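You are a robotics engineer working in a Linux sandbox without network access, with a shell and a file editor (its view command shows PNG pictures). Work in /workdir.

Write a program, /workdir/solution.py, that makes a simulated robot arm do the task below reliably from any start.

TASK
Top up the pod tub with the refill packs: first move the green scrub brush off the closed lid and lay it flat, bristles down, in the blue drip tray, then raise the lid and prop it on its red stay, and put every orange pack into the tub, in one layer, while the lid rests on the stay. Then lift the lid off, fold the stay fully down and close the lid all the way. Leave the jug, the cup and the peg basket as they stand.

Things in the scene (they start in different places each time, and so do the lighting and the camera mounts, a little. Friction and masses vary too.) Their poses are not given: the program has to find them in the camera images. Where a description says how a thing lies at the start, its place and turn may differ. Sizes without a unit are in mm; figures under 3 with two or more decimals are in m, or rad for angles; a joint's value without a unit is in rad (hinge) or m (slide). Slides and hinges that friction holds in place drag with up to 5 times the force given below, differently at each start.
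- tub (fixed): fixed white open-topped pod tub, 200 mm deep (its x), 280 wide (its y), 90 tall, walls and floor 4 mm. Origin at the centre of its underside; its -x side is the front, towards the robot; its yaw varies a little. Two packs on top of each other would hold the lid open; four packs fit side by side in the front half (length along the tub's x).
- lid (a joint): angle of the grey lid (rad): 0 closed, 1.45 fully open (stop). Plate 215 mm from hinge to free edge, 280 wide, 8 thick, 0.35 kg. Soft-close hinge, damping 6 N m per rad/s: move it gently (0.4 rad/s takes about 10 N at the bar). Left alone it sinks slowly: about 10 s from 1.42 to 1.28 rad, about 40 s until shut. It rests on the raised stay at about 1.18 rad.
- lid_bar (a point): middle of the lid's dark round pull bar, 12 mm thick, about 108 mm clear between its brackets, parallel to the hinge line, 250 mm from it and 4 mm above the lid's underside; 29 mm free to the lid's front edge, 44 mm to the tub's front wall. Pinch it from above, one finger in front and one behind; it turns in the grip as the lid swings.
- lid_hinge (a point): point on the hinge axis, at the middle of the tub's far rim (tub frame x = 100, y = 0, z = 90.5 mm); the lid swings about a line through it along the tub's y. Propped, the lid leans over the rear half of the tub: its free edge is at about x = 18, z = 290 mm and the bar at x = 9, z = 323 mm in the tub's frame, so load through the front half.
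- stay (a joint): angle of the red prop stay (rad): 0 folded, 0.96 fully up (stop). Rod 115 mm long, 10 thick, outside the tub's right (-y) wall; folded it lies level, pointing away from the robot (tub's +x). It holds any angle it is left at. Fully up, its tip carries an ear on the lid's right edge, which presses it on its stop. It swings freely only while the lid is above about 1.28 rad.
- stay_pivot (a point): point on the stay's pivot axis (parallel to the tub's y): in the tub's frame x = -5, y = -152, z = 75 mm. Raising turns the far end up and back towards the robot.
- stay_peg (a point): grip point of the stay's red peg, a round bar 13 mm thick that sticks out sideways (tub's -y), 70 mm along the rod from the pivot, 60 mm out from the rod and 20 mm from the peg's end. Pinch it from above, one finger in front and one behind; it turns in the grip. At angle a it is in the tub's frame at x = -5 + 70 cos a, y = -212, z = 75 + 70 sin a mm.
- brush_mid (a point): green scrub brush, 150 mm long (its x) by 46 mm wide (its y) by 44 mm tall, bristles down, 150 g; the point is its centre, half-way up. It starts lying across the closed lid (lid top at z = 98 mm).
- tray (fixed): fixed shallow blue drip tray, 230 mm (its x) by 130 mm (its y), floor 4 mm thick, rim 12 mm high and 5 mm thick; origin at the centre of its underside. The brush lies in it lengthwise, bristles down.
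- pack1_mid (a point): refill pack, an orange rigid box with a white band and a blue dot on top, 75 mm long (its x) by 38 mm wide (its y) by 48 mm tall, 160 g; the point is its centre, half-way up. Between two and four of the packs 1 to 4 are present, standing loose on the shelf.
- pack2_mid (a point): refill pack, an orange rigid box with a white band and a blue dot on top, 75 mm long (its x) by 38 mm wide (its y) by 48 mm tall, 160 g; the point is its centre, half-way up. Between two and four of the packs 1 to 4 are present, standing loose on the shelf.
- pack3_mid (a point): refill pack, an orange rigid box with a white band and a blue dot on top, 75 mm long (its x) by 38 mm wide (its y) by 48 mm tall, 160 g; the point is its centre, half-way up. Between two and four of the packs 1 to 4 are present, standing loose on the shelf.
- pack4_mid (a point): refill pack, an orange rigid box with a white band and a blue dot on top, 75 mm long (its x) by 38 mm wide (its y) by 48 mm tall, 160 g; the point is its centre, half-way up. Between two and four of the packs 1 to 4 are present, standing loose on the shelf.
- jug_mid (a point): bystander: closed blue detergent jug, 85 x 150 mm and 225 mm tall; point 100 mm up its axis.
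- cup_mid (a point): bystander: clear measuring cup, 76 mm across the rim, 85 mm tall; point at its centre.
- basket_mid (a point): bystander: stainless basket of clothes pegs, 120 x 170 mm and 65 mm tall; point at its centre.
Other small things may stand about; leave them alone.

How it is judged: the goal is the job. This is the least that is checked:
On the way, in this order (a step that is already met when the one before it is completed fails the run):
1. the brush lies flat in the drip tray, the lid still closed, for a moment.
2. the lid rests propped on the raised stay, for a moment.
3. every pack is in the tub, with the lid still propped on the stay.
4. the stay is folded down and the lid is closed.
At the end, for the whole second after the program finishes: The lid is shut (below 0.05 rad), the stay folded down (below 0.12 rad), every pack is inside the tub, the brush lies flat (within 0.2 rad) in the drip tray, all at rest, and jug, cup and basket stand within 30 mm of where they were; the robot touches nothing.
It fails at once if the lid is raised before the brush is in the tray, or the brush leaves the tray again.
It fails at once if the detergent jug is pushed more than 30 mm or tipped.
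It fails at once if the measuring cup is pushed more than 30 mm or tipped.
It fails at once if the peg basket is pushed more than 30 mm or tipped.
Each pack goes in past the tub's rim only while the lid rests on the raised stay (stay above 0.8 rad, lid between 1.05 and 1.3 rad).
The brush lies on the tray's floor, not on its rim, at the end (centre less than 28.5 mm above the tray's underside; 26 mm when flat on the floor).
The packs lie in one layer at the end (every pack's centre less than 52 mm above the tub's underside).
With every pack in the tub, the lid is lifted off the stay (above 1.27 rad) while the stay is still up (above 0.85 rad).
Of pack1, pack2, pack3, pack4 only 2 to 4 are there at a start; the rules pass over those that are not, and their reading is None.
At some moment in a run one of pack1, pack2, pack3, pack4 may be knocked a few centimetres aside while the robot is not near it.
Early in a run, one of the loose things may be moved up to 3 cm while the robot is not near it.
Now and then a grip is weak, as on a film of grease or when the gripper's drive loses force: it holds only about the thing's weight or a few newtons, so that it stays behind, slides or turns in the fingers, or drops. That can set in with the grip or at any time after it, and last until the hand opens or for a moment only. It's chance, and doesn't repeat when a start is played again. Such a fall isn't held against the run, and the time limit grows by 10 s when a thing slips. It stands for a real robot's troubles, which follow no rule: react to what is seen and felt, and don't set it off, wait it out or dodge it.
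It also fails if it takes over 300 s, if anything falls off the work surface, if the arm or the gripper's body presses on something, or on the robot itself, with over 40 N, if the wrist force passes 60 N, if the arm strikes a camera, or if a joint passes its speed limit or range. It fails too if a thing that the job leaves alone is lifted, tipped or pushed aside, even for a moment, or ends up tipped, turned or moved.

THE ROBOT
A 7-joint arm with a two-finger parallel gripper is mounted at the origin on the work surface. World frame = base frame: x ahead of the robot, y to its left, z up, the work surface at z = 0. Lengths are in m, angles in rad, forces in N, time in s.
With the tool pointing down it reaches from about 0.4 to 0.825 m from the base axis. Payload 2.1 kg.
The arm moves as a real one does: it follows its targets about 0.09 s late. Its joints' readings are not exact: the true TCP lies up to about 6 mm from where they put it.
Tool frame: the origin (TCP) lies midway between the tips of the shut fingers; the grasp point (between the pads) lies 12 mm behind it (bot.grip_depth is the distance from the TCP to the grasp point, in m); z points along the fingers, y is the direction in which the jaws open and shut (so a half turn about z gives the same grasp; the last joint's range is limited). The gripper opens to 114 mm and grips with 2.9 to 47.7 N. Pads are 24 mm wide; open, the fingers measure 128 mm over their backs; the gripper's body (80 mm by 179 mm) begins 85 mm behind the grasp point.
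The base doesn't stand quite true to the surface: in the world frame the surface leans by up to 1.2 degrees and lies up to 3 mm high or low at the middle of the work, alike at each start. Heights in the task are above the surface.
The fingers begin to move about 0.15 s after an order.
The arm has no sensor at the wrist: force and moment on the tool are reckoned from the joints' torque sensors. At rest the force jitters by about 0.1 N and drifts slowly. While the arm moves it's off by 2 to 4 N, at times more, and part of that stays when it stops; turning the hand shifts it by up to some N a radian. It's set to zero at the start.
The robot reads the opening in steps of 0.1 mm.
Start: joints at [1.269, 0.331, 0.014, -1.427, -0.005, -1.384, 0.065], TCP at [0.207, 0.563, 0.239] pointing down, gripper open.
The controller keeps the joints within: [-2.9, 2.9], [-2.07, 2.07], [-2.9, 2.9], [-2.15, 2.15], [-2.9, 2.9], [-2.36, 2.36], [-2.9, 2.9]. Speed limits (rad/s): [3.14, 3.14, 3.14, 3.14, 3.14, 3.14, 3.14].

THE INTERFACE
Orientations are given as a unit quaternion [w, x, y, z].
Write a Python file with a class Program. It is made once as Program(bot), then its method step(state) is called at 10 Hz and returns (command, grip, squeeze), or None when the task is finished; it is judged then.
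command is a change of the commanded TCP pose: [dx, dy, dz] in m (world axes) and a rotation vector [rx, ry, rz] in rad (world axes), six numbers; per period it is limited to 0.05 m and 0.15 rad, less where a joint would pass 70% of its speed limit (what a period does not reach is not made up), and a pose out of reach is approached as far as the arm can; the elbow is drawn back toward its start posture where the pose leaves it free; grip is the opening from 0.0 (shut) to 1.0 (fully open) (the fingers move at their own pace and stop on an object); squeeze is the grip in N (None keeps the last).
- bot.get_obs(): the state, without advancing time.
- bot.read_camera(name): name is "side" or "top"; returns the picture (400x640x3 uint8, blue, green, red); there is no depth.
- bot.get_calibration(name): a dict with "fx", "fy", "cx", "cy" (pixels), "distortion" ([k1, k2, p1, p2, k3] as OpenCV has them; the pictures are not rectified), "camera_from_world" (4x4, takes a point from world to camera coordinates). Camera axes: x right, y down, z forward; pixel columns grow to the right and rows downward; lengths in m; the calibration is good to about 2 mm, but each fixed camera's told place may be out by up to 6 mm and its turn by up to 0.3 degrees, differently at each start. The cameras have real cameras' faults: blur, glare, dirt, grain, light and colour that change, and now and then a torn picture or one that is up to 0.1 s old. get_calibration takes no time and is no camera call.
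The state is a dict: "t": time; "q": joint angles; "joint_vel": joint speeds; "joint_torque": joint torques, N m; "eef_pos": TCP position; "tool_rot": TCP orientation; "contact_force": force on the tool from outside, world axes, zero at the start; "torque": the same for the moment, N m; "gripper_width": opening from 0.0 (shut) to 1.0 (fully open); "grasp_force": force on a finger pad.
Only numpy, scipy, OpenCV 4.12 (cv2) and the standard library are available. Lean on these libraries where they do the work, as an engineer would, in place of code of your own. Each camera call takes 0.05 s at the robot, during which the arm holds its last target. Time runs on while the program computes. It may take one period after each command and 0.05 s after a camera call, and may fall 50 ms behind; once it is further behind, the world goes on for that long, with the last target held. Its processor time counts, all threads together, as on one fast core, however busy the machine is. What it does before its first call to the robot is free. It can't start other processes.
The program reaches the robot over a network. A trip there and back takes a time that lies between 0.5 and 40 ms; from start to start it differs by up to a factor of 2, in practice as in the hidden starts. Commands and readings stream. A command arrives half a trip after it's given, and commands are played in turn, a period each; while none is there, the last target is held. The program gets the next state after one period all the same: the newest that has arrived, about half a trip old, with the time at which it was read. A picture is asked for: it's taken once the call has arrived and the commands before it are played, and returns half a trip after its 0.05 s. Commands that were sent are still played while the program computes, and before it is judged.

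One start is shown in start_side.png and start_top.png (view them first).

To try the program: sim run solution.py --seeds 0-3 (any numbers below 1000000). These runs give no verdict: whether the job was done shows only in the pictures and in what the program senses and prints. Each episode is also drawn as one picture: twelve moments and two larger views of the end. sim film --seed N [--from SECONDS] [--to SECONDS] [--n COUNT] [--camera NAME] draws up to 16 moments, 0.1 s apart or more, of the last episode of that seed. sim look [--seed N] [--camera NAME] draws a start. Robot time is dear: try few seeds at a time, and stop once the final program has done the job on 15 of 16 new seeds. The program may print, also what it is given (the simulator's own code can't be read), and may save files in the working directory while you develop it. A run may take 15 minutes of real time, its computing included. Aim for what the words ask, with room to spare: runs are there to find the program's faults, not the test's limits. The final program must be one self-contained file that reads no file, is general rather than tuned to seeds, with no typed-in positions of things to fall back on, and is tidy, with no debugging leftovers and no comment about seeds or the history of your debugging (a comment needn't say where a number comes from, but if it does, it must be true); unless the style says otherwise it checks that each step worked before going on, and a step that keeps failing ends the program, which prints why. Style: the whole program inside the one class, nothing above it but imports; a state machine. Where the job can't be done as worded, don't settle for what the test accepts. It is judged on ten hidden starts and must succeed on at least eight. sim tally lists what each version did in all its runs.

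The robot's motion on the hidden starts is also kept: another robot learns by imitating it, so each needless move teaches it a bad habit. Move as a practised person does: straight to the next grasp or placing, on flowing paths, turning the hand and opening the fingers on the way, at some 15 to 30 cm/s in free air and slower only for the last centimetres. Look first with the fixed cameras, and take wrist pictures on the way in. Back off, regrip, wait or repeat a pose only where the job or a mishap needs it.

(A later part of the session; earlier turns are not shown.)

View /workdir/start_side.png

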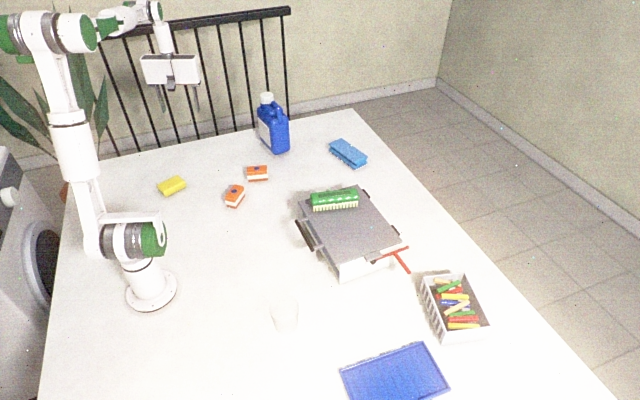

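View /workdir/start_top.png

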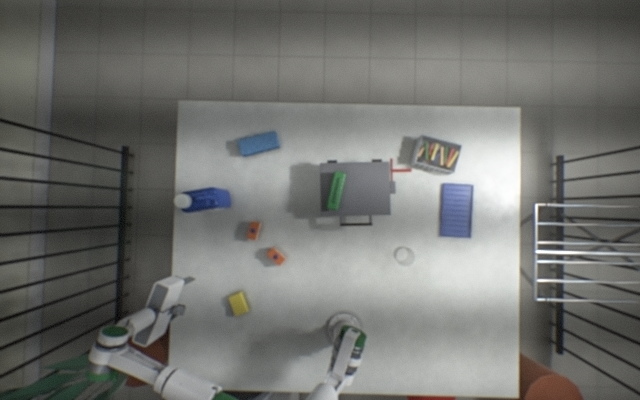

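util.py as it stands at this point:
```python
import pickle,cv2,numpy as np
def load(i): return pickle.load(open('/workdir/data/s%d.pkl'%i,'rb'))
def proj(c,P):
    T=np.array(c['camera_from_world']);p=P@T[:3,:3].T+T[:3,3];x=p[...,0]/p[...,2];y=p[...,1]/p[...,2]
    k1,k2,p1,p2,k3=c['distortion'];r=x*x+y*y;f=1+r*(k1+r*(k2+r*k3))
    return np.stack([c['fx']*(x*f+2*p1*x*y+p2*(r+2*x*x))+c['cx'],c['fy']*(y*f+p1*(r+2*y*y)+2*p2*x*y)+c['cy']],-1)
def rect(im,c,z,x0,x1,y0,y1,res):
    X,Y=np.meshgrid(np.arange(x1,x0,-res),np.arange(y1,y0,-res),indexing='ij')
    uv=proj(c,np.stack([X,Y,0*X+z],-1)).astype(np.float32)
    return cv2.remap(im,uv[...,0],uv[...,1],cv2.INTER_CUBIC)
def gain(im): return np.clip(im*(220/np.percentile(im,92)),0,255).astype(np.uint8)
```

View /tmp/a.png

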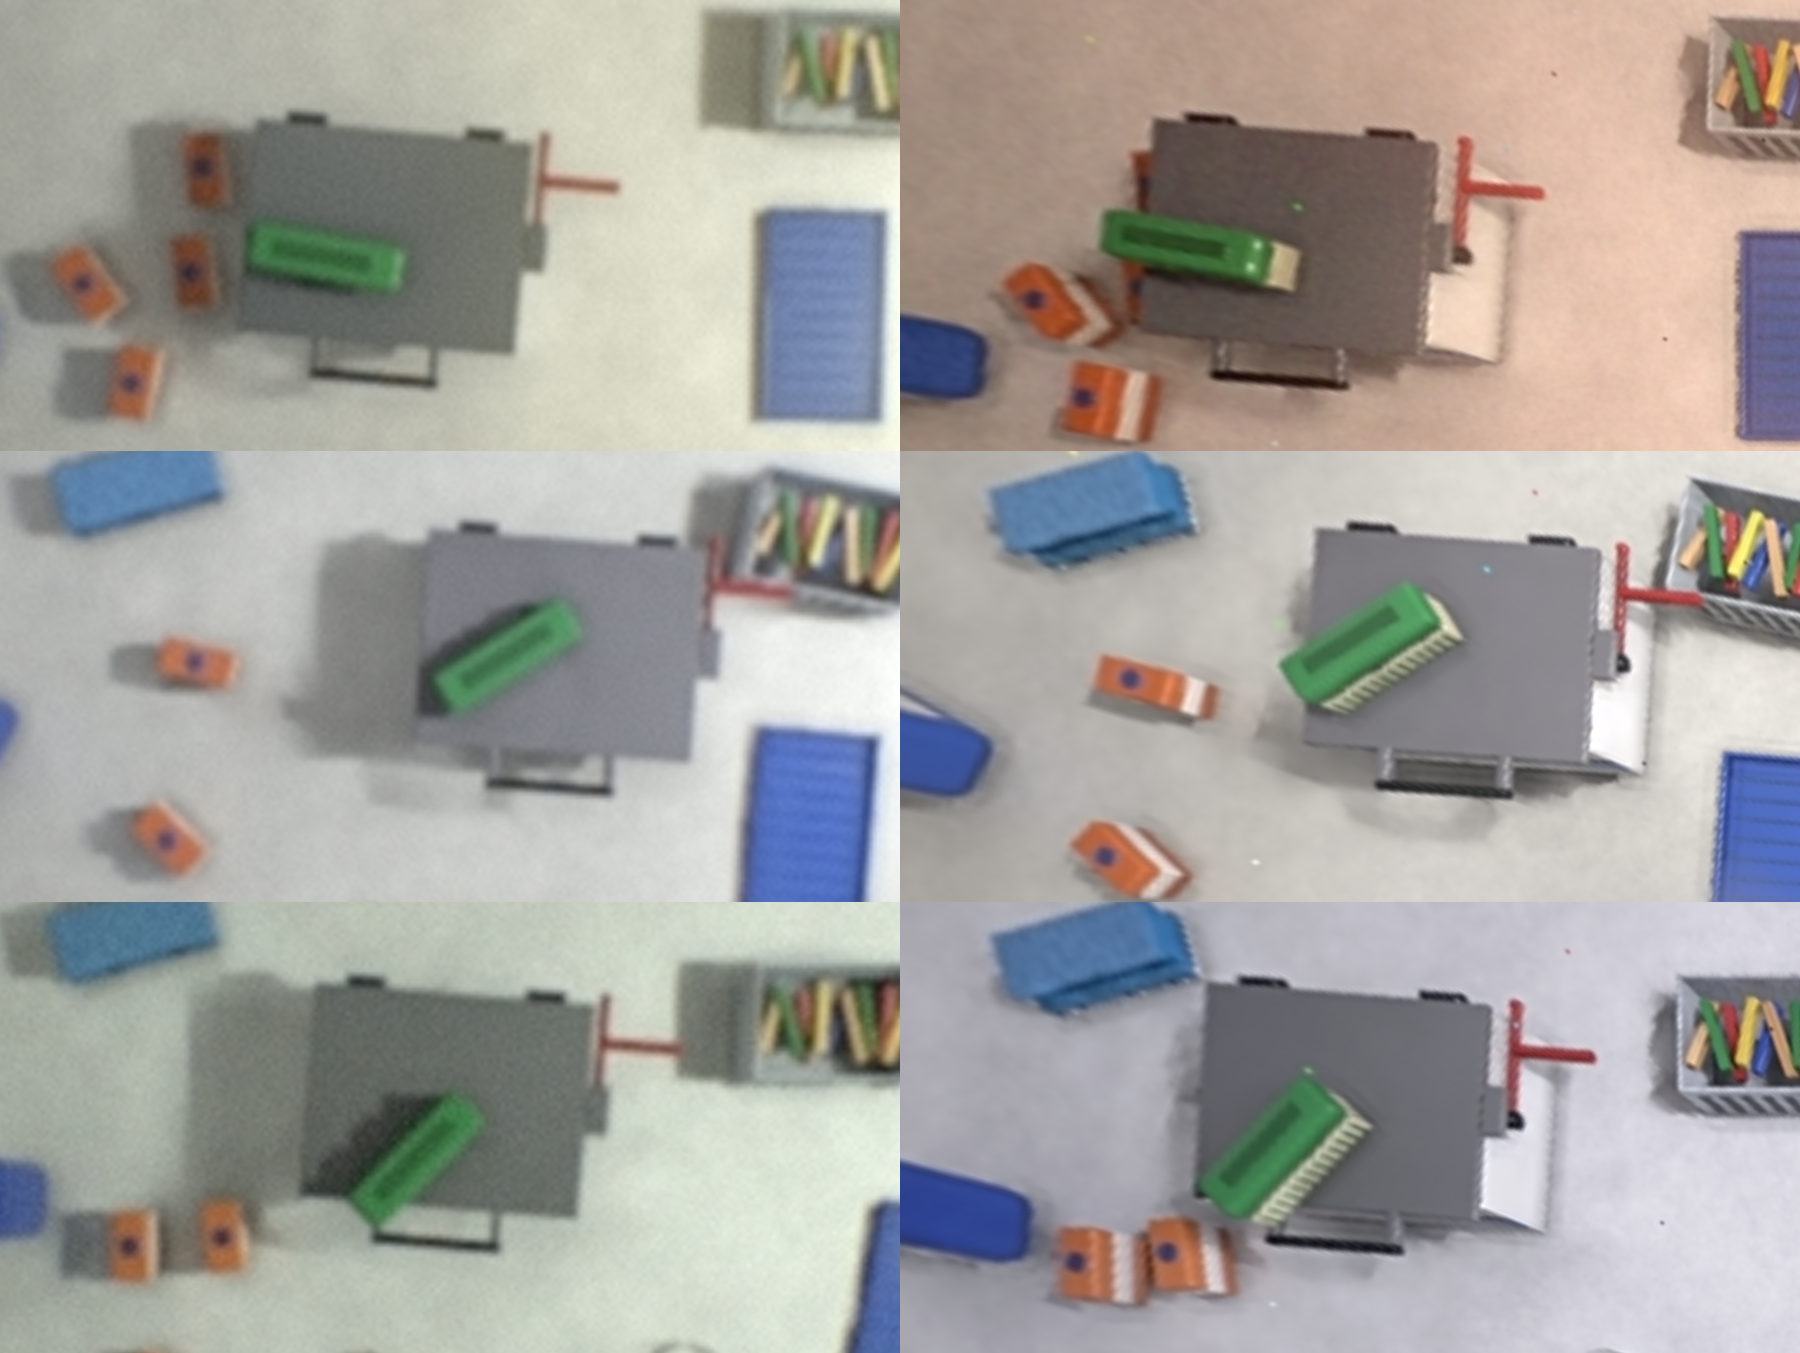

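```bash
cd /workdir; cat > probe.py <<'E'
import numpy as np, pickle, time
from scipy.spatial.transform import Rotation as R
class Program:
    def __init__(s,bot):
        s.bot=bot; s.log=[]; s.pics=[]; s.g=s.run(); s.p=None
    def step(s,st):
        s.st=st
        if s.p is None:
            s.p=st['eef_pos'].copy(); s.r=R.from_quat(st['tool_rot'],scalar_first=True)
        try: o=next(s.g)
        except StopIteration:
            nm='data/probe_%d.pkl'%(time.time()*1000);print(nm)
            pickle.dump((s.log,s.pics,{n:s.bot.get_calibration(n) for n in('side','top')}),open(nm,'wb'));return None
        s.log.append((st,s.p.copy(),s.r.as_quat(),o[1]))
        return o
    def cmd(s,p,r,g):
        d=np.r_[p-s.p,(r*s.r.inv()).as_rotvec()]; s.p=np.array(p,float); s.r=r
        return d,g,30
    def go(s,p,yaw,g,tilt=0,v=.25):
        r=R.from_euler('z',yaw)*R.from_euler('y',-tilt)*R.from_euler('x',np.pi)
        p0,r0=s.p.copy(),s.r; w=(r*r0.inv()).as_rotvec()
        n=int(max(np.linalg.norm(p-p0)/v,np.linalg.norm(w)/.8)*10)+3
        for i in range(1,n+1):
            u=(1-np.cos(np.pi*i/n))/2
            yield s.cmd(p0+(p-p0)*u,R.from_rotvec(w*u)*r0,g)
    def wait(s,n,g):
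        for i in range(n): yield s.cmd(s.p,s.r,g)
    def pic(s):
        s.pics.append((s.st,{n:s.bot.read_camera(n) for n in('side','top')}))
    def touch(s,x,y,yaw):
        yield from s.go(np.array([x,y,.14]),yaw,0)
        yield from s.go(np.array([x,y,.018]),yaw,0)
        yield from s.wait(2,0)
        for i in range(3): yield s.cmd(s.p-[0,0,.0015],s.r,0)
        f0=s.st['contact_force'][2]
        while s.st['contact_force'][2]-f0<6 and s.p[2]>-.03: yield s.cmd(s.p-[0,0,.0012],s.r,0)
        yield from s.wait(3,0)
        print('touch',s.st['eef_pos'].round(4),s.p.round(4),(s.st['contact_force'][2]-f0).round(1))
        s.pic()
        yield from s.go(np.array([x,y,.14]),yaw,0)
    def run(s):
        s.pic()
        yield from s.go(np.array([.25,.48,.24]),1.2,0)
        yield from s.touch(.22,.5,1.2)
        yield from s.go(np.array([.42,.1,.3]),0,0)
        yield from s.go(np.array([.72,.2,.3]),0,0)
        yield from s.touch(.79,.1,0)
        yield from s.go(np.array([.7,.05,.36]),1.57,1)
        yield from s.go(np.array([.3,-.42,.3]),0,1,.3)
        yield from s.wait(3,1); s.pic()
        yield from s.go(np.array([.3,-.42,.2]),1.3,.5)
        yield from s.wait(3,.5); s.pic()
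        yield from s.touch(.26,-.45,0)
E
sim run probe.py --seeds 2-3;
```

```text
seed 2: ran (29.05 s)
  peaks (forces smoothed over 0.04 s; joint_speed as a share of its limit): {'wrist_N': 18.31, 'joint_speed': 0.36}
  printed:
    touch [ 0.2225  0.4996 -0.0048] [ 0.22    0.5    -0.0093] 12.5
    touch [0.7926 0.0997 0.0017] [ 0.79    0.1    -0.0045] 11.6
    touch [ 0.2626 -0.4504  0.004 ] [ 0.26   -0.45   -0.0009] 17.4
    data/probe_1799217866723.pkl
seed 3: ran (30.1 s)
  peaks (forces smoothed over 0.04 s; joint_speed as a share of its limit): {'wrist_N': 19.13, 'joint_speed': 0.36}
  printed:
    touch [ 0.2226  0.4996 -0.0048] [ 0.22    0.5    -0.0093] 10.7
    touch [0.7926 0.0997 0.0017] [ 0.79    0.1    -0.0045] 11.0
    touch [ 0.2626 -0.4503 -0.0078] [ 0.26   -0.45   -0.0129] 16.8
    data/probe_1799217866442.pkl
seed 2 drawn, picture: /workdir/pics/film_14_2.png
seed 3 drawn, picture: /workdir/pics/film_14_3.png
2 run
```

```bash
cd /workdir; python3 -c "
from util import *
import glob
np.set_printoptions(precision=4,suppress=True,linewidth=200)
for f in sorted(glob.glob('data/probe*')):
  log,pics,cal=pickle.load(open(f,'rb'))
  for i,(st,p,r,g) in enumerate(log):
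    if p[2]<.012: print(i,round(st['t'],2),st['eef_pos'],p,st['contact_force'].round(1))
rows=[]
for n in('side','top'):
  r=[]
  for st,im in pics:
    u=proj(cal[n],st['eef_pos']+[0,0,.09]);c=cv2.getRectSubPix(im[n],(150,150),tuple(u));c=cv2.resize(c,None,fx=4,fy=4,interpolation=cv2.INTER_CUBIC)
    w=(proj(cal[n],st['eef_pos'])-u+75)*4
    cv2.circle(c,tuple(w.astype(int).tolist()),3,(0,0,255),-1);r.append(c)
  rows.append(np.hstack(r[:3]));rows.append(np.hstack(r[3:]))
cv2.imwrite('/tmp/a.png',np.vstack(rows[:3]))
"
```

View /tmp/a.png

View /workdir/pics/film_14_2.png

```text
26 2.73 [0.2229 0.4999 0.016 ] [0.22   0.5    0.0111] [-0.8 -1.3 -2.2]
27 2.83 [0.2227 0.4998 0.0146] [0.22   0.5    0.0099] [ 0.1 -1.8 -0.8]
28 2.93 [0.2227 0.4997 0.0134] [0.22   0.5    0.0087] [ 0.3 -1.6 -1.2]
29 3.03 [0.2226 0.4997 0.0121] [0.22   0.5    0.0075] [ 1.1 -1.1 -2.2]
30 3.13 [0.2226 0.4997 0.0109] [0.22   0.5    0.0063] [ 0.6 -2.3 -1.4]
31 3.23 [0.2226 0.4997 0.0097] [0.22   0.5    0.0051] [ 0.4 -1.9 -1.1]
32 3.33 [0.2226 0.4997 0.0085] [0.22   0.5    0.0039] [-0.7 -1.9 -1.3]
33 3.43 [0.2226 0.4997 0.0074] [0.22   0.5    0.0027] [-1.  -1.9 -1.3]
34 3.53 [0.2226 0.4997 0.0061] [0.22   0.5    0.0015] [ 0.2 -1.9 -0.8]
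35 3.63 [0.2226 0.4997 0.0049] [0.22   0.5    0.0003] [-0.9 -1.5 -2.6]
36 3.73 [0.2226 0.4997 0.0037] [ 0.22    0.5    -0.0009] [-1.2 -0.3 -1.8]
37 3.83 [0.2226 0.4997 0.0025] [ 0.22    0.5    -0.0021] [-0.8 -0.2 -1.5]
38 3.93 [0.2226 0.4997 0.0013] [ 0.22    0.5    -0.0033] [-0.  -0.7 -1.8]
39 4.03 [0.2226 0.4996 0.0001] [ 0.22    0.5    -0.0045] [-0.3  0.1 -1.4]
40 4.13 [ 0.2226  0.4997 -0.0011] [ 0.22    0.5    -0.0057] [-0.8 -1.1 -0.5]
41 4.23 [ 0.2226  0.4997 -0.0023] [ 0.22    0.5    -0.0069] [-0.5 -0.7 -0.5]
42 4.33 [ 0.2225  0.4997 -0.0035] [ 0.22    0.5    -0.0081] [-1.7 -1.5 -1.2]
43 4.43 [ 0.2226  0.4996 -0.0047] [ 0.22    0.5    -0.0093] [-1.9 -1.6  1.7]
44 4.53 [ 0.2226  0.4997 -0.0048] [ 0.22    0.5    -0.0093] [-2.4 -1.8  7.9]
45 4.63 [ 0.2226  0.4996 -0.0048] [ 0.22    0.5    -0.0093] [-1.8 -1.1 10.3]
46 4.73 [ 0.2225  0.4997 -0.0048] [ 0.22    0.5    -0.0093] [-2.2 -0.9 10. ]
47 4.83 [ 0.2226  0.4996 -0.0048] [ 0.22    0.5    -0.0036] [-2.2 -0.7 10. ]
115 11.78 [0.7929 0.0984 0.0164] [0.79   0.1    0.0111] [-0.9 -2.2 -1.6]
116 11.88 [0.793  0.0985 0.0155] [0.79   0.1    0.0099] [-0.2 -1.9 -2.1]
117 11.98 [0.793  0.0987 0.0143] [0.79   0.1    0.0087] [ 0.5 -2.  -1.9]
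118 12.08 [0.7928 0.0991 0.0127] [0.79   0.1    0.0075] [ 0.2 -2.4 -1.6]
119 12.18 [0.7927 0.0994 0.0112] [0.79   0.1    0.0063] [ 0.7 -1.7 -1.4]
120 12.28 [0.7926 0.0997 0.0098] [0.79   0.1    0.0051] [ 1.  -2.  -1.4]
121 12.38 [0.7926 0.0997 0.0086] [0.79   0.1    0.0039] [ 0.1 -2.6 -0.3]
122 12.48 [0.7926 0.0998 0.0073] [0.79   0.1    0.0027] [-0.3 -1.9 -2. ]
123 12.58 [0.7926 0.0997 0.0062] [0.79   0.1    0.0015] [ 0.8 -0.7 -2.2]
124 12.68 [0.7926 0.0997 0.005 ] [0.79   0.1    0.0003] [-0.3 -2.5 -1.8]
125 12.78 [0.7926 0.0996 0.0037] [ 0.79    0.1    -0.0009] [-1.4 -1.8 -0.9]
126 12.88 [0.7926 0.0997 0.0025] [ 0.79    0.1    -0.0021] [-1.3 -0.9 -1.4]
127 12.98 [0.7926 0.0997 0.0019] [ 0.79    0.1    -0.0033] [-0.1 -1.6 -0.4]
128 13.08 [0.7926 0.0997 0.0018] [ 0.79    0.1    -0.0045] [-0.6 -1.3  1.8]
129 13.18 [0.7926 0.0997 0.0018] [ 0.79    0.1    -0.0045] [-0.8 -1.5  4.8]
130 13.28 [0.7926 0.0997 0.0017] [ 0.79    0.1    -0.0045] [-1.8 -2.   7. ]
131 13.38 [0.7925 0.0997 0.0017] [ 0.79    0.1    -0.0045] [-1.9 -1.8  7.6]
132 13.48 [0.7926 0.0997 0.0017] [0.79  0.1   0.001] [-2.4 -1.7  8.8]
246 25.32 [ 0.2628 -0.4505  0.0162] [ 0.26   -0.45    0.0111] [ 0.6 -2.6 -1.1]
247 25.43 [ 0.2627 -0.4505  0.0148] [ 0.26   -0.45    0.0099] [-0.2 -2.  -1.1]
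248 25.52 [ 0.2626 -0.4504  0.0135] [ 0.26   -0.45    0.0087] [-0.2 -2.  -2.2]
249 25.62 [ 0.2627 -0.4504  0.0122] [ 0.26   -0.45    0.0075] [ 0.5 -3.  -1.5]
250 25.73 [ 0.2626 -0.4504  0.011 ] [ 0.26   -0.45    0.0063] [-0.  -2.3 -0. ]
251 25.82 [ 0.2626 -0.4504  0.0098] [ 0.26   -0.45    0.0051] [ 0.7 -2.  -1. ]
252 25.93 [ 0.2626 -0.4503  0.0085] [ 0.26   -0.45    0.0039] [ 0.6 -2.2 -0.6]
253 26.02 [ 0.2626 -0.4504  0.0073] [ 0.26   -0.45    0.0027] [-0.2 -2.1 -2.1]
254 26.12 [ 0.2626 -0.4503  0.0061] [ 0.26   -0.45    0.0015] [ 0.1 -0.5 -1.4]
255 26.23 [ 0.2626 -0.4503  0.0049] [ 0.26   -0.45    0.0003] [-0.6 -1.4 -1.9]
256 26.32 [ 0.2626 -0.4503  0.0037] [ 0.26   -0.45   -0.0009] [-0.7 -1.2 -1.9]
257 26.43 [ 0.2625 -0.4503  0.0025] [ 0.26   -0.45   -0.0021] [ 0.6 -2.3 -0.8]
258 26.52 [ 0.2626 -0.4503  0.0013] [ 0.26   -0.45   -0.0033] [ 0.7 -1.4 -2. ]
259 26.62 [ 0.2626 -0.4504  0.0001] [ 0.26   -0.45   -0.0045] [ 1.  -1.5 -0.7]
260 26.73 [ 0.2626 -0.4503 -0.001 ] [ 0.26   -0.45   -0.0057] [ 0.1 -2.7 -1.9]
261 26.82 [ 0.2626 -0.4503 -0.0023] [ 0.26   -0.45   -0.0069] [ 0.4 -2.7 -1.8]
262 26.93 [ 0.2626 -0.4503 -0.0035] [ 0.26   -0.45   -0.0081] [ 0.8 -2.5 -0.6]
263 27.02 [ 0.2626 -0.4504 -0.0046] [ 0.26   -0.45   -0.0093] [ 0.7 -1.7 -1.2]
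264 27.12 [ 0.2626 -0.4503 -0.0059] [ 0.26   -0.45   -0.0105] [ 0.6 -2.  -1. ]
265 27.23 [ 0.2626 -0.4504 -0.0071] [ 0.26   -0.45   -0.0117] [ 0.5 -3.  -1.2]
266 27.32 [ 0.2625 -0.4504 -0.0077] [ 0.26   -0.45   -0.0129] [-0.7 -2.8  1.9]
267 27.43 [ 0.2626 -0.4503 -0.0078] [ 0.26   -0.45   -0.0129] [-1.7 -0.9  9.6]
268 27.52 [ 0.2626 -0.4503 -0.0078] [ 0.26   -0.45   -0.0129] [-2.5  0.7 13.4]
269 27.62 [ 0.2626 -0.4503 -0.0078] [ 0.26   -0.45   -0.0129] [-2.4  1.  14.2]
270 27.73 [ 0.2626 -0.4503 -0.0078] [ 0.26   -0.45   -0.0083] [-2.4  1.1 15.1]
271 27.98 [ 0.2626 -0.4504 -0.0078] [ 0.26  -0.45   0.005] [-2.5  0.6 14.9]
26 2.74 [0.2228 0.4999 0.016 ] [0.22   0.5    0.0111] [ 1.8 -1.1  1.3]
27 2.84 [0.2228 0.4998 0.0146] [0.22   0.5    0.0099] [ 0.5 -1.1  0.1]
28 2.94 [0.2227 0.4997 0.0134] [0.22   0.5    0.0087] [ 0.2 -0.7 -1.1]
29 3.04 [0.2226 0.4997 0.0122] [0.22   0.5    0.0075] [ 0.2 -1.7 -0.3]
30 3.14 [0.2226 0.4997 0.0109] [0.22   0.5    0.0063] [ 1.1 -1.2 -0.2]
31 3.24 [0.2225 0.4997 0.0097] [0.22   0.5    0.0051] [ 1.1 -1.5  0.7]
32 3.34 [0.2226 0.4997 0.0085] [0.22   0.5    0.0039] [ 1.7 -1.5  1.3]
33 3.44 [0.2226 0.4997 0.0074] [0.22   0.5    0.0027] [ 1.3 -1.5  0.4]
34 3.54 [0.2226 0.4997 0.0061] [0.22   0.5    0.0015] [ 1.  -2.2  1.1]
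35 3.64 [0.2226 0.4997 0.005 ] [0.22   0.5    0.0003] [ 1.  -1.5  2. ]
36 3.74 [0.2226 0.4997 0.0037] [ 0.22    0.5    -0.0009] [ 0.  -1.2  1.2]
37 3.84 [0.2226 0.4996 0.0025] [ 0.22    0.5    -0.0021] [-0.3 -0.2  1.9]
38 3.94 [0.2226 0.4997 0.0013] [ 0.22    0.5    -0.0033] [ 0.2 -0.5  1.6]
39 4.04 [0.2226 0.4996 0.0001] [ 0.22    0.5    -0.0045] [ 1.4 -1.7  0.9]
40 4.14 [ 0.2226  0.4996 -0.0011] [ 0.22    0.5    -0.0057] [ 0.9 -1.9  1.7]
41 4.24 [ 0.2226  0.4997 -0.0022] [ 0.22    0.5    -0.0069] [ 0.  -0.6  2. ]
42 4.34 [ 0.2226  0.4996 -0.0035] [ 0.22    0.5    -0.0081] [ 2.1 -0.7  1.3]
43 4.44 [ 0.2226  0.4996 -0.0047] [ 0.22    0.5    -0.0093] [2.1 0.3 4.4]
44 4.54 [ 0.2226  0.4996 -0.0047] [ 0.22    0.5    -0.0093] [ 1.4  0.2 10.6]
45 4.64 [ 0.2226  0.4996 -0.0048] [ 0.22    0.5    -0.0093] [ 1.8  0.2 12.8]
46 4.74 [ 0.2226  0.4996 -0.0048] [ 0.22    0.5    -0.0093] [ 1.7  0.1 12.6]
47 4.84 [ 0.2225  0.4996 -0.0048] [ 0.22    0.5    -0.0036] [ 1.9  0.2 12.5]
115 11.8 [0.7929 0.0984 0.0164] [0.79   0.1    0.0111] [ 0.5 -1.4  1.5]
116 11.9 [0.7931 0.0984 0.0156] [0.79   0.1    0.0099] [-0.1 -1.6  1.1]
117 12.0 [0.793  0.0986 0.0142] [0.79   0.1    0.0087] [ 0.3 -2.   1.1]
118 12.1 [0.7928 0.0992 0.0127] [0.79   0.1    0.0075] [-0.6 -1.7 -0.5]
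119 12.2 [0.7927 0.0995 0.0112] [0.79   0.1    0.0063] [-0.5 -1.7 -0.4]
120 12.3 [0.7926 0.0997 0.0099] [0.79   0.1    0.0051] [-0.  -1.4  0.3]
121 12.4 [0.7926 0.0997 0.0086] [0.79   0.1    0.0039] [-0.3 -1.8  0.7]
122 12.5 [0.7926 0.0997 0.0073] [0.79   0.1    0.0027] [ 0.  -2.3 -0.3]
123 12.6 [0.7926 0.0997 0.0061] [0.79   0.1    0.0015] [-1.2 -2.4 -0.7]
124 12.7 [0.7926 0.0997 0.0049] [0.79   0.1    0.0003] [-1.6 -3.1  1. ]
125 12.8 [0.7926 0.0996 0.0037] [ 0.79    0.1    -0.0009] [-1.6 -2.   0.1]
126 12.9 [0.7926 0.0997 0.0025] [ 0.79    0.1    -0.0021] [-1.6 -2.1  0.4]
127 13.0 [0.7926 0.0996 0.0019] [ 0.79    0.1    -0.0033] [-1.2 -1.7  2.4]
128 13.1 [0.7926 0.0997 0.0018] [ 0.79    0.1    -0.0045] [-0.9 -2.   4.3]
129 13.2 [0.7926 0.0997 0.0018] [ 0.79    0.1    -0.0045] [-1.8 -2.   7.1]
130 13.3 [0.7926 0.0997 0.0017] [ 0.79    0.1    -0.0045] [-2.7 -2.1  9.7]
131 13.4 [0.7926 0.0997 0.0017] [ 0.79    0.1    -0.0045] [-3.1 -2.5 10.7]
132 13.5 [0.7926 0.0997 0.0017] [0.79  0.1   0.001] [-3.6 -2.4 11.6]
246 25.37 [ 0.2628 -0.4506  0.0162] [ 0.26   -0.45    0.0111] [-0.8 -1.8 -0.5]
247 25.47 [ 0.2627 -0.4505  0.0148] [ 0.26   -0.45    0.0099] [-2.8 -1.   0.6]
248 25.57 [ 0.2626 -0.4504  0.0135] [ 0.26   -0.45    0.0087] [-1.4 -1.7  1.3]
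249 25.67 [ 0.2626 -0.4504  0.0122] [ 0.26   -0.45    0.0075] [-1.2 -2.4  0.7]
250 25.77 [ 0.2626 -0.4504  0.011 ] [ 0.26   -0.45    0.0063] [-0.6 -1.7  0.4]
251 25.87 [ 0.2626 -0.4504  0.0097] [ 0.26   -0.45    0.0051] [-0.3 -1.6  0.7]
252 25.97 [ 0.2626 -0.4504  0.0085] [ 0.26   -0.45    0.0039] [-0.2 -1.6  1.3]
253 26.07 [ 0.2627 -0.4503  0.0073] [ 0.26   -0.45    0.0027] [ 0.3 -1.8  0.4]
254 26.17 [ 0.2626 -0.4504  0.0061] [ 0.26   -0.45    0.0015] [-0.3 -3.1  1.2]
255 26.27 [ 0.2626 -0.4503  0.0049] [ 0.26   -0.45    0.0003] [-1.4 -2.5 -0.5]
256 26.37 [ 0.2626 -0.4504  0.0042] [ 0.26   -0.45   -0.0009] [-2.1 -2.3  3.9]
257 26.47 [ 0.2626 -0.4504  0.0041] [ 0.26   -0.45   -0.0009] [-2.6 -0.3  9.1]
258 26.57 [ 0.2626 -0.4504  0.004 ] [ 0.26   -0.45   -0.0009] [-3.3  0.1 12.6]
259 26.67 [ 0.2626 -0.4504  0.004 ] [ 0.26   -0.45   -0.0009] [-3.7  0.3 14.5]
260 26.77 [ 0.2626 -0.4504  0.004 ] [ 0.26   -0.45    0.0045] [-3.8  0.4 15.7]
```

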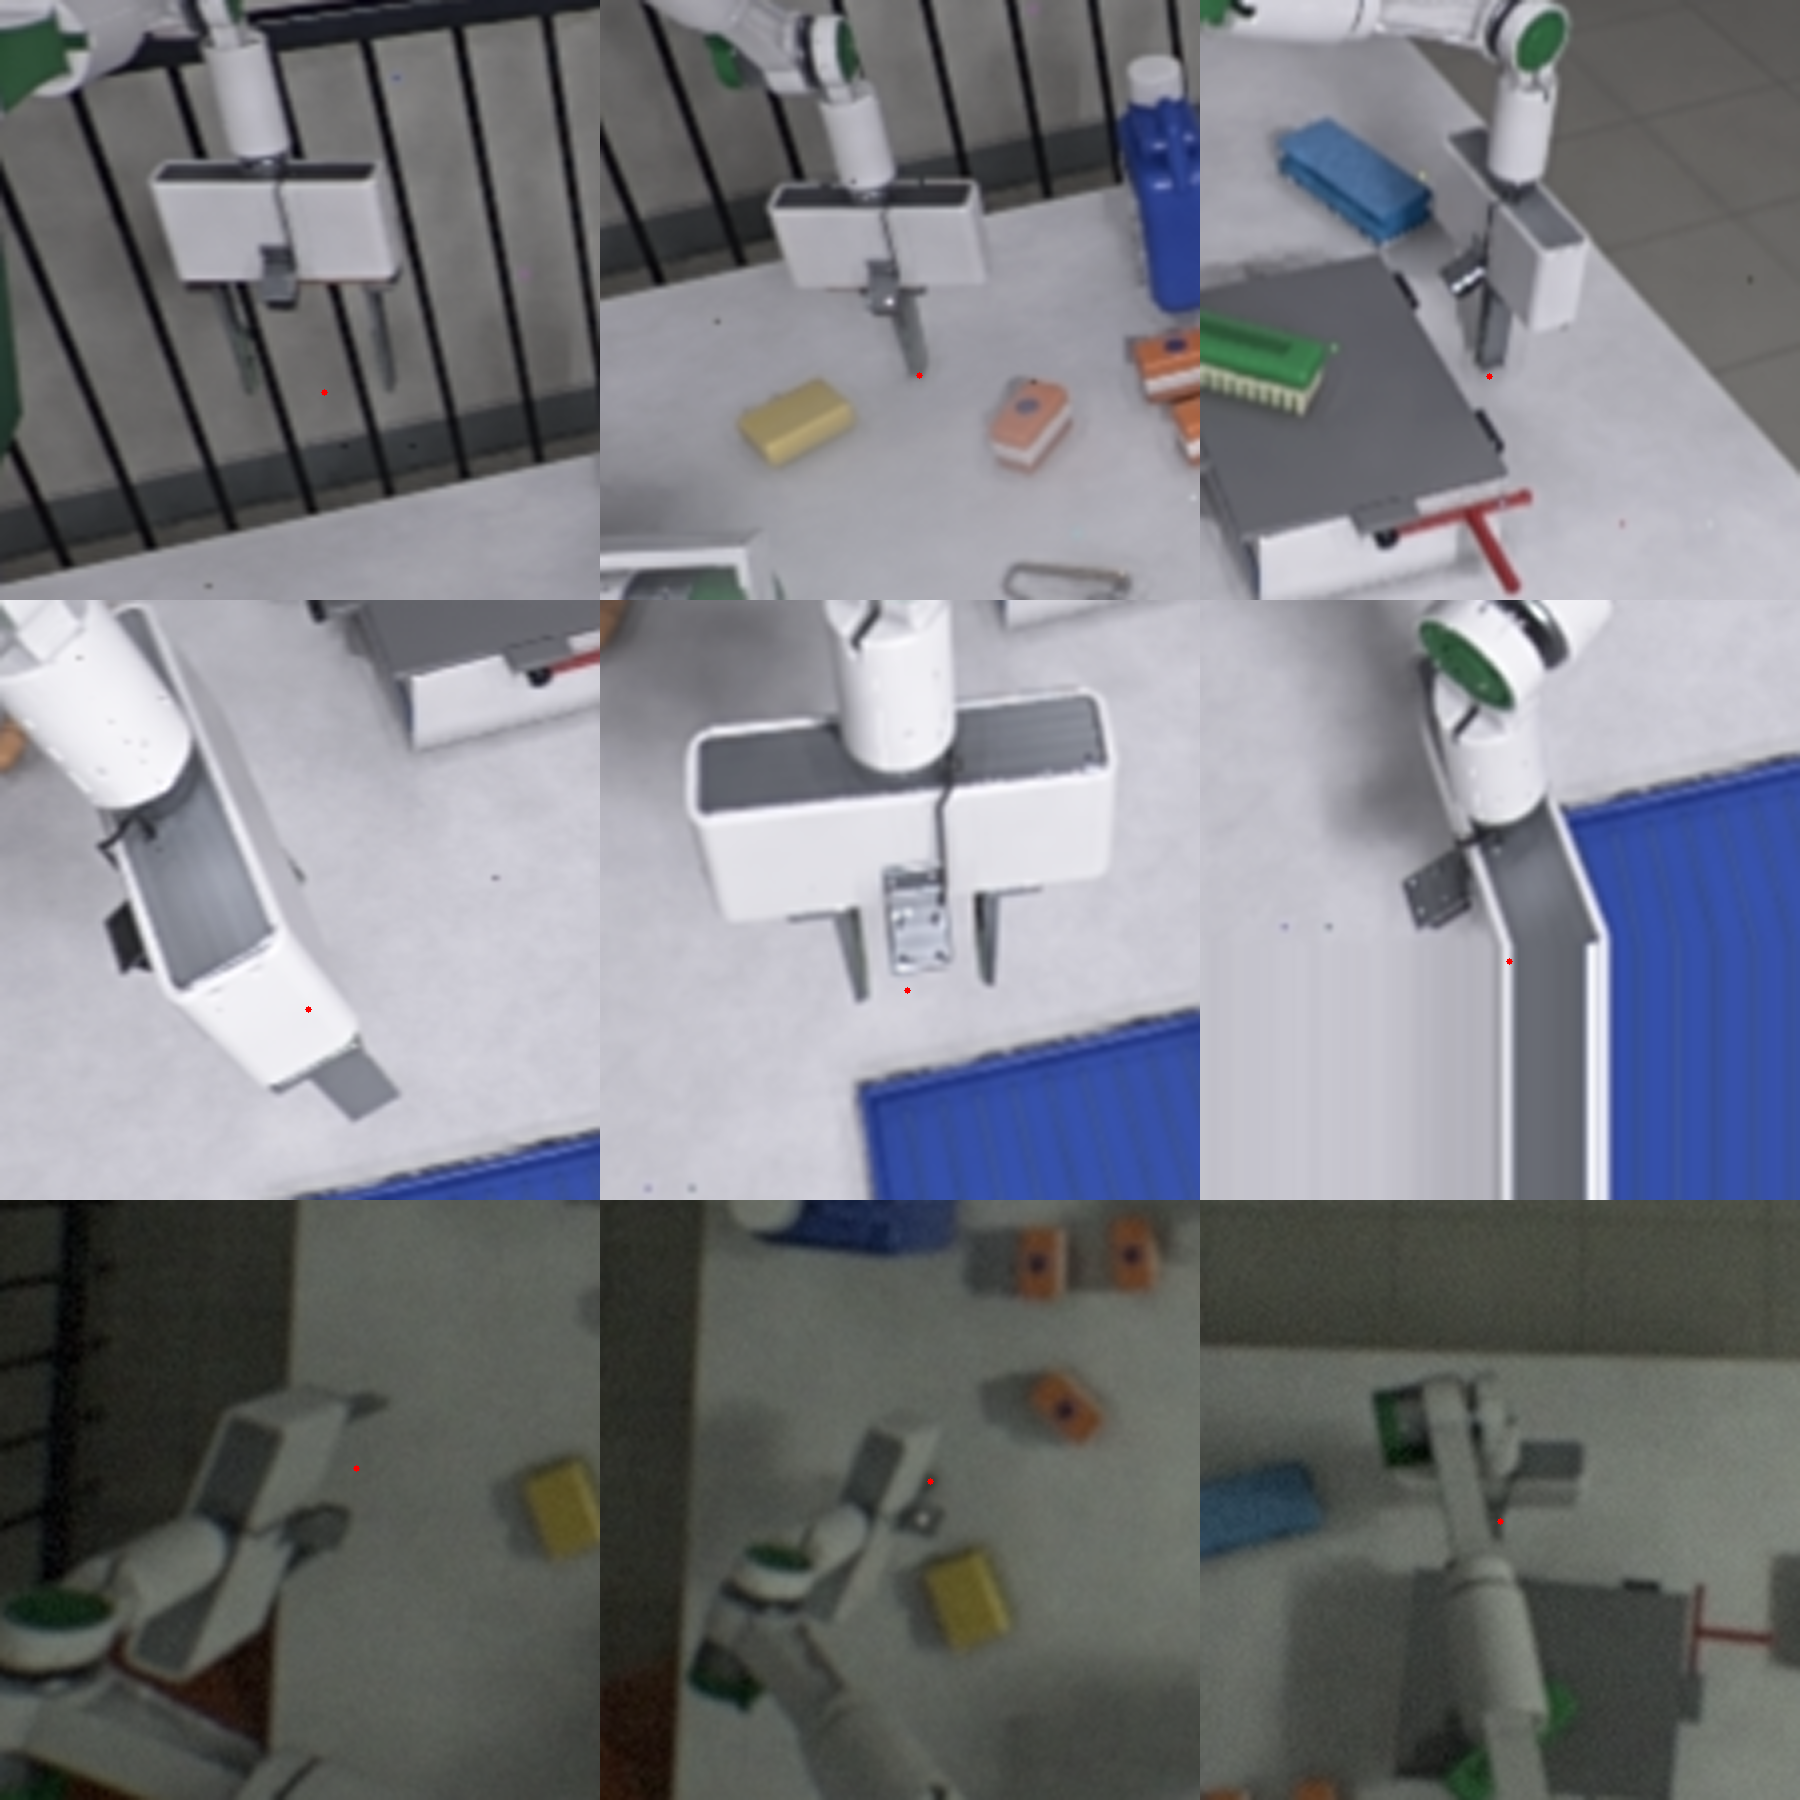

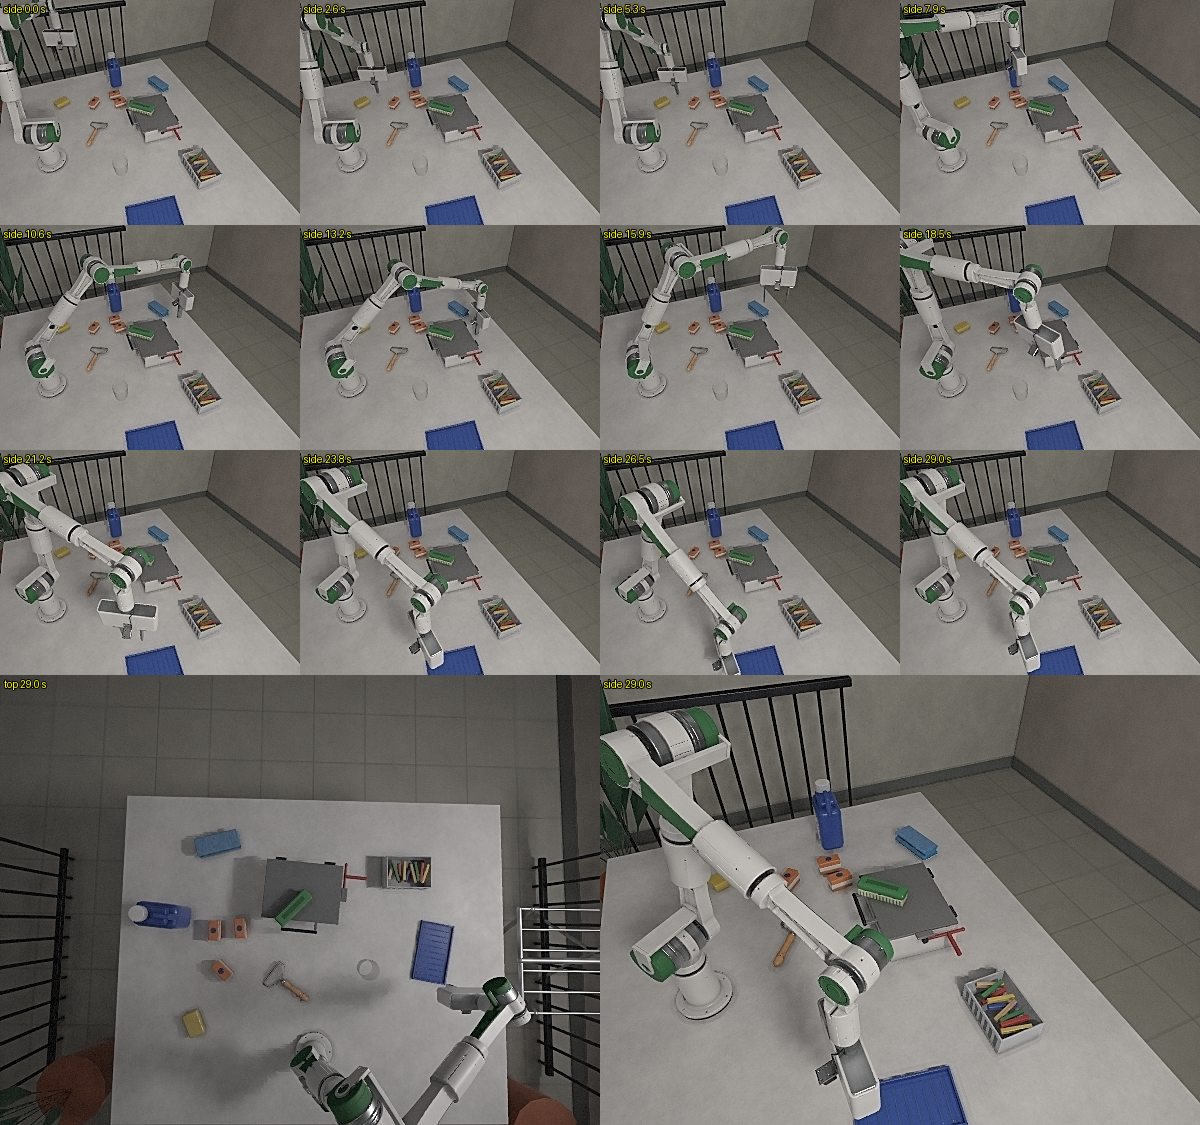

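```bash
cd /workdir; cat > kin.py <<'E'
from util import *
import glob
from scipy.spatial.transform import Rotation as R
from scipy.optimize import least_squares
np.set_printoptions(precision=4,suppress=True,linewidth=200)
log,pics,cal=pickle.load(open(sorted(glob.glob('data/probe*'))[0],'rb'))
Q=np.array([l[0]['q'] for l in log]);P=np.array([l[0]['eef_pos'] for l in log]);T=R.from_quat([l[0]['tool_rot'] for l in log],scalar_first=True)
import itertools
for sg in itertools.product((1,-1),repeat=3):
  s=[1,1,sg[0],-1,sg[1],-1,sg[2]];r=R.identity(len(Q));Rs=[]
  for i,a in enumerate('zyzyzyz'): r=r*R.from_euler(a,s[i]*Q[:,i]);Rs.append(r.as_matrix())
  d=(r.inv()*T);e=(d*d[0].inv()).magnitude().max()
  if e<.05:
    A=np.concatenate([np.broadcast_to(np.eye(3),Rs[0].shape),Rs[2],Rs[4],Rs[6]],2).reshape(-1,12)
    x=np.linalg.lstsq(A,P.ravel(),rcond=None)[0];print(sg,e,d[0].as_rotvec(),x.reshape(4,3),abs(A@x-P.ravel()).max())
print(Q.min(0),Q.max(0))
for i in list(range(0,14))+list(range(50,75))+list(range(140,165)): print(i,round(log[i][0]['t'],2),P[i],log[i][1],round(log[i][0]['gripper_width'],3),log[i][3],log[i][0]['contact_force'].round(1),(T[i]*R.from_quat(log[i][2]).inv()).as_rotvec())
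E
python3 kin.py
```

```text
(1, 1, 1) 1.2397353235835771e-15 [-0.     -0.      3.1416] [[-0.003   0.0082  0.1786]
 [-0.0121 -0.025   0.5025]
 [ 0.0073 -0.0102  0.4502]
 [ 0.0039 -0.0101  0.3282]] 0.009339214917917046
[-0.8947 -0.0029 -0.413  -1.9024 -0.1565 -1.7663 -2.1894] [ 1.2679  0.9052  0.2996 -0.734   0.2933 -0.7976  0.3282]
0 0.0 [0.2047 0.5634 0.2364] [0.2078 0.5578 0.2366] 1.0 0 [0. 0. 0.] [0.0001 0.0004 0.0013]
1 0.23 [0.2052 0.5631 0.2366] [0.2161 0.5425 0.2373] 1.0 0 [-1.3  0.7 -0.6] [0.0006 0.0011 0.0044]
2 0.33 [0.2064 0.559  0.2379] [0.2274 0.5217 0.2382] 0.991 0 [ 0.6 -0.7  0.4] [0.0022 0.0007 0.0126]
3 0.43 [0.2144 0.5445 0.2389] [0.2387 0.5008 0.2391] 0.899 0 [-0.4  0.4 -1.7] [ 0.0011 -0.0008  0.0165]
4 0.53 [0.2275 0.5236 0.2404] [0.247  0.4856 0.2398] 0.783 0 [-0.3 -1.1 -1. ] [ 0.0008 -0.0024  0.0126]
5 0.63 [0.2411 0.5016 0.2417] [0.25 0.48 0.24] 0.665 0 [ 0.3 -0.4 -1.9] [-0.0003 -0.0044  0.005 ]
6 0.73 [0.2515 0.4824 0.2427] [0.2485 0.481  0.235 ] 0.547 0 [ 1.1 -3.1 -3.2] [-0.0068 -0.005  -0.0063]
7 0.83 [0.2538 0.4781 0.2424] [0.2444 0.4838 0.2212] 0.427 0 [-0.5 -1.  -1. ] [-0.0027 -0.0051 -0.0062]
8 0.93 [0.2525 0.4795 0.2381] [0.2383 0.4878 0.2011] 0.309 0 [ 0.5 -1.4 -1.7] [ 0.0011 -0.0062 -0.0047]
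9 1.03 [0.2476 0.4832 0.2255] [0.2317 0.4922 0.1789] 0.19 0 [ 0.6 -2.2 -1.7] [ 0.0032 -0.0062 -0.0026]
10 1.13 [0.2401 0.4886 0.2058] [0.2256 0.4962 0.1588] 0.07 0 [ 1.3 -0.7 -0.9] [ 0.0041 -0.0052  0.0009]
11 1.23 [0.2339 0.4937 0.1839] [0.2215 0.499  0.145 ] 0.009 0 [ 0.4 -0.2 -0.2] [ 0.0063 -0.0056  0.0005]
12 1.33 [0.2279 0.4979 0.1638] [0.22 0.5  0.14] 0.004 0 [-0.6 -1.1 -1.1] [ 0.0068 -0.0053  0.0003]
13 1.43 [0.2231 0.5004 0.1496] [0.22  0.5   0.134] 0.004 0 [ 0.  -1.1 -1.8] [ 0.0054 -0.0048  0.0011]
50 5.28 [0.2202 0.4936 0.0099] [0.22   0.5    0.0654] 0.004 0 [ 1.4 -1.1 -2.9] [-0.0165  0.0007 -0.0028]
51 5.38 [0.2212 0.4967 0.0336] [0.22   0.5    0.0939] 0.004 0 [ 0.4 -2.2 -2. ] [-0.0086 -0.0018 -0.0023]
52 5.48 [0.2213 0.4971 0.0617] [0.22   0.5    0.1181] 0.004 0 [-0.3 -2.1 -2.2] [-0.0079 -0.0019 -0.0022]
53 5.58 [0.2216 0.4977 0.0901] [0.22   0.5    0.1343] 0.004 0 [ 0.3 -1.1 -2.5] [-0.0067 -0.0024 -0.0022]
54 5.68 [0.2217 0.4981 0.1146] [0.22 0.5  0.14] 0.004 0 [-0.6 -2.  -1.6] [-0.0055 -0.0029 -0.0021]
55 5.78 [0.2219 0.4981 0.1313] [0.2211 0.4978 0.1409] 0.004 0 [ 0.8 -1.3 -1.8] [-0.005  -0.0032  0.0045]
56 5.88 [0.222  0.4983 0.1388] [0.2244 0.4911 0.1436] 0.004 0 [-0.3 -0.6 -4. ] [-0.0042 -0.0037  0.0238]
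57 5.98 [0.2224 0.4971 0.1414] [0.2299 0.4802 0.1479] 0.004 0 [ 0.1  0.1 -1.9] [-0.0034 -0.0039  0.0517]
58 6.08 [0.2248 0.4934 0.146 ] [0.2374 0.4652 0.1539] 0.004 0 [ 0.3  1.1 -2.9] [ 0.0003 -0.0063  0.0813]
59 6.18 [0.2306 0.4822 0.1504] [0.2467 0.4466 0.1614] 0.004 0 [ 0.4  0.  -2.5] [-0.0003 -0.0062  0.1043]
60 6.28 [0.239  0.4664 0.1564] [0.2577 0.4247 0.1701] 0.004 0 [ 0.6 -1.4 -1.4] [-0.001  -0.006   0.1234]
61 6.38 [0.2489 0.4474 0.1638] [0.27 0.4  0.18] 0.004 0 [ 1.  -0.3 -1.9] [-0.0015 -0.0059  0.1407]
62 6.48 [0.2602 0.4252 0.1725] [0.2835 0.3731 0.1908] 0.004 0 [-0.6 -0.3 -2.2] [-0.002  -0.0057  0.1551]
63 6.58 [0.2727 0.4005 0.1824] [0.2977 0.3445 0.2022] 0.004 0 [-0.9  0.1 -1.8] [-0.0022 -0.0055  0.1667]
64 6.68 [0.2859 0.3738 0.1932] [0.3125 0.3149 0.214 ] 0.004 0 [-1.8 -1.2 -2.5] [-0.0018 -0.0046  0.1741]
65 6.78 [0.3002 0.3453 0.2046] [0.3275 0.2851 0.226 ] 0.004 0 [-0.9 -0.5 -3.2] [-0.002  -0.0044  0.1778]
66 6.88 [0.315  0.3157 0.2165] [0.3423 0.2555 0.2378] 0.004 0 [-0.1 -0.1 -1.9] [-0.0021 -0.0042  0.1771]
67 6.98 [0.329  0.2847 0.2271] [0.3565 0.2269 0.2492] 0.004 0 [ 1.7 -1.6 -1.4] [-0.0041 -0.0019  0.1721]
68 7.08 [0.3431 0.254  0.2377] [0.37 0.2  0.26] 0.004 0 [ 0.2 -1.8 -1.9] [-0.0057  0.0008  0.1624]
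69 7.18 [0.3577 0.2243 0.2491] [0.3823 0.1753 0.2699] 0.004 0 [-0.6 -0.1 -1.1] [-0.0055  0.0013  0.1472]
70 7.28 [0.3718 0.195  0.2599] [0.3933 0.1534 0.2786] 0.004 0 [ 0.2 -3.1 -2.1] [-0.0064  0.0015  0.1273]
71 7.38 [0.3837 0.1708 0.2698] [0.4026 0.1348 0.2861] 0.004 0 [-0.8 -1.9 -1.6] [-0.0053  0.0017  0.1093]
72 7.48 [0.3943 0.1483 0.2794] [0.4101 0.1198 0.2921] 0.004 0 [-1.1 -1.9 -3.1] [-0.0046  0.0002  0.0881]
73 7.58 [0.4034 0.1293 0.2873] [0.4156 0.1089 0.2964] 0.004 0 [-0.5 -2.7 -1.6] [-0.0041 -0.0005  0.0644]
74 7.68 [0.4107 0.1141 0.2935] [0.4189 0.1022 0.2991] 0.004 0 [-0.3 -1.  -2.3] [-0.004  -0.0007  0.0388]
140 14.43 [0.7916 0.0994 0.1294] [0.7895 0.0997 0.1411] 0.004 1 [ 0.7 -3.7 -0.6] [-0.006   0.0041 -0.0133]
141 14.53 [0.7917 0.0994 0.1371] [0.7882 0.099  0.1445] 0.004 1 [-1.  -1.5 -1.3] [-0.006   0.0033 -0.035 ]
142 14.62 [0.7912 0.0994 0.14  ] [0.7859 0.0977 0.1499] 0.013 1 [-1.4 -2.3 -4.2] [-0.0058  0.003  -0.0645]
143 14.72 [0.7907 0.0992 0.1448] [0.7829 0.096  0.1575] 0.104 1 [-0.9 -1.4 -2. ] [-0.0053  0.0002 -0.0949]
144 14.82 [0.7898 0.0989 0.1523] [0.779  0.0939 0.1669] 0.221 1 [ 1.  -2.5 -1.7] [-0.0043 -0.0042 -0.123 ]
145 14.93 [0.7868 0.0983 0.1601] [0.7745 0.0914 0.178 ] 0.339 1 [ 0.9 -2.  -2.8] [-0.0035 -0.005  -0.1486]
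146 15.03 [0.783  0.0959 0.1694] [0.7693 0.0885 0.1905] 0.457 1 [-0.5 -3.2 -3.7] [-0.0036 -0.0054 -0.1722]
147 15.12 [0.7786 0.0934 0.1805] [0.7637 0.0854 0.2043] 0.577 1 [ 0.6 -2.1 -2.1] [-0.0033 -0.0059 -0.1924]
148 15.22 [0.7735 0.0904 0.1931] [0.7577 0.082  0.219 ] 0.696 1 [ 0.9 -1.1 -1.6] [-0.0029 -0.0065 -0.2088]
149 15.32 [0.7679 0.0872 0.2069] [0.7514 0.0786 0.2343] 0.814 1 [ 2.1 -2.8 -2.7] [-0.0025 -0.0071 -0.2209]
150 15.43 [0.7619 0.0838 0.2216] [0.745 0.075 0.25 ] 0.934 1 [ 0.7 -2.  -2. ] [-0.002  -0.0076 -0.2284]
151 15.53 [0.7557 0.0803 0.237 ] [0.7386 0.0714 0.2657] 0.992 1 [-0.5 -2.  -2.4] [-0.0014 -0.0082 -0.2314]
152 15.62 [0.7491 0.0766 0.2524] [0.7323 0.068  0.281 ] 0.999 1 [ 1.9 -1.1 -2.1] [-0.0012 -0.008  -0.2294]
153 15.72 [0.7418 0.073  0.2669] [0.7263 0.0646 0.2957] 1.0 1 [ 1.9 -2.  -1.2] [-0.0015 -0.0059 -0.2214]
154 15.82 [0.7349 0.0695 0.2813] [0.7207 0.0615 0.3095] 1.0 1 [ 0.8 -2.7 -2.8] [-0.0016 -0.0039 -0.2065]
155 15.93 [0.7288 0.0661 0.296 ] [0.7155 0.0586 0.322 ] 1.0 1 [ 1.2 -1.2  0.2] [-0.0012 -0.004  -0.1892]
156 16.02 [0.7232 0.063  0.3099] [0.711  0.0561 0.3331] 1.0 1 [ 0.7 -0.8 -2.7] [-0.0007 -0.0043 -0.1694]
157 16.12 [0.7181 0.06   0.3227] [0.7071 0.054  0.3425] 1.0 1 [-0.7 -1.7 -1.6] [-0.0003 -0.0045 -0.1467]
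158 16.23 [0.7135 0.0575 0.3339] [0.7041 0.0523 0.3501] 1.0 1 [-0.5 -0.7 -1.2] [ 0.0001 -0.0046 -0.1207]
159 16.32 [0.7097 0.0553 0.3435] [0.7018 0.051  0.3555] 1.0 1 [ 0.8 -0.6 -3.1] [ 0.0005 -0.0047 -0.0923]
160 16.43 [0.7066 0.0535 0.3511] [0.7005 0.0503 0.3589] 1.0 1 [-0.7 -1.  -1.9] [ 0.0006 -0.0047 -0.0619]
161 16.52 [0.7043 0.052  0.3567] [0.7  0.05 0.36] 1.0 1 [-0.6 -0.9 -2.6] [-0.     -0.0049 -0.0302]
162 16.62 [0.7029 0.0513 0.3602] [0.6986 0.0484 0.3598] 1.0 1 [-1.1 -0.6 -2.3] [-0.0002 -0.0041 -0.0014]
163 16.73 [0.7025 0.0508 0.3615] [0.6946 0.0437 0.3592] 1.0 1 [-0.3 -1.4 -2.5] [-0.001  -0.002   0.0219]
164 16.82 [0.7019 0.0481 0.3631] [0.6879 0.0358 0.3582] 1.0 1 [-0.1 -0.7 -2.5] [-0.004  -0.0021  0.0419]
```

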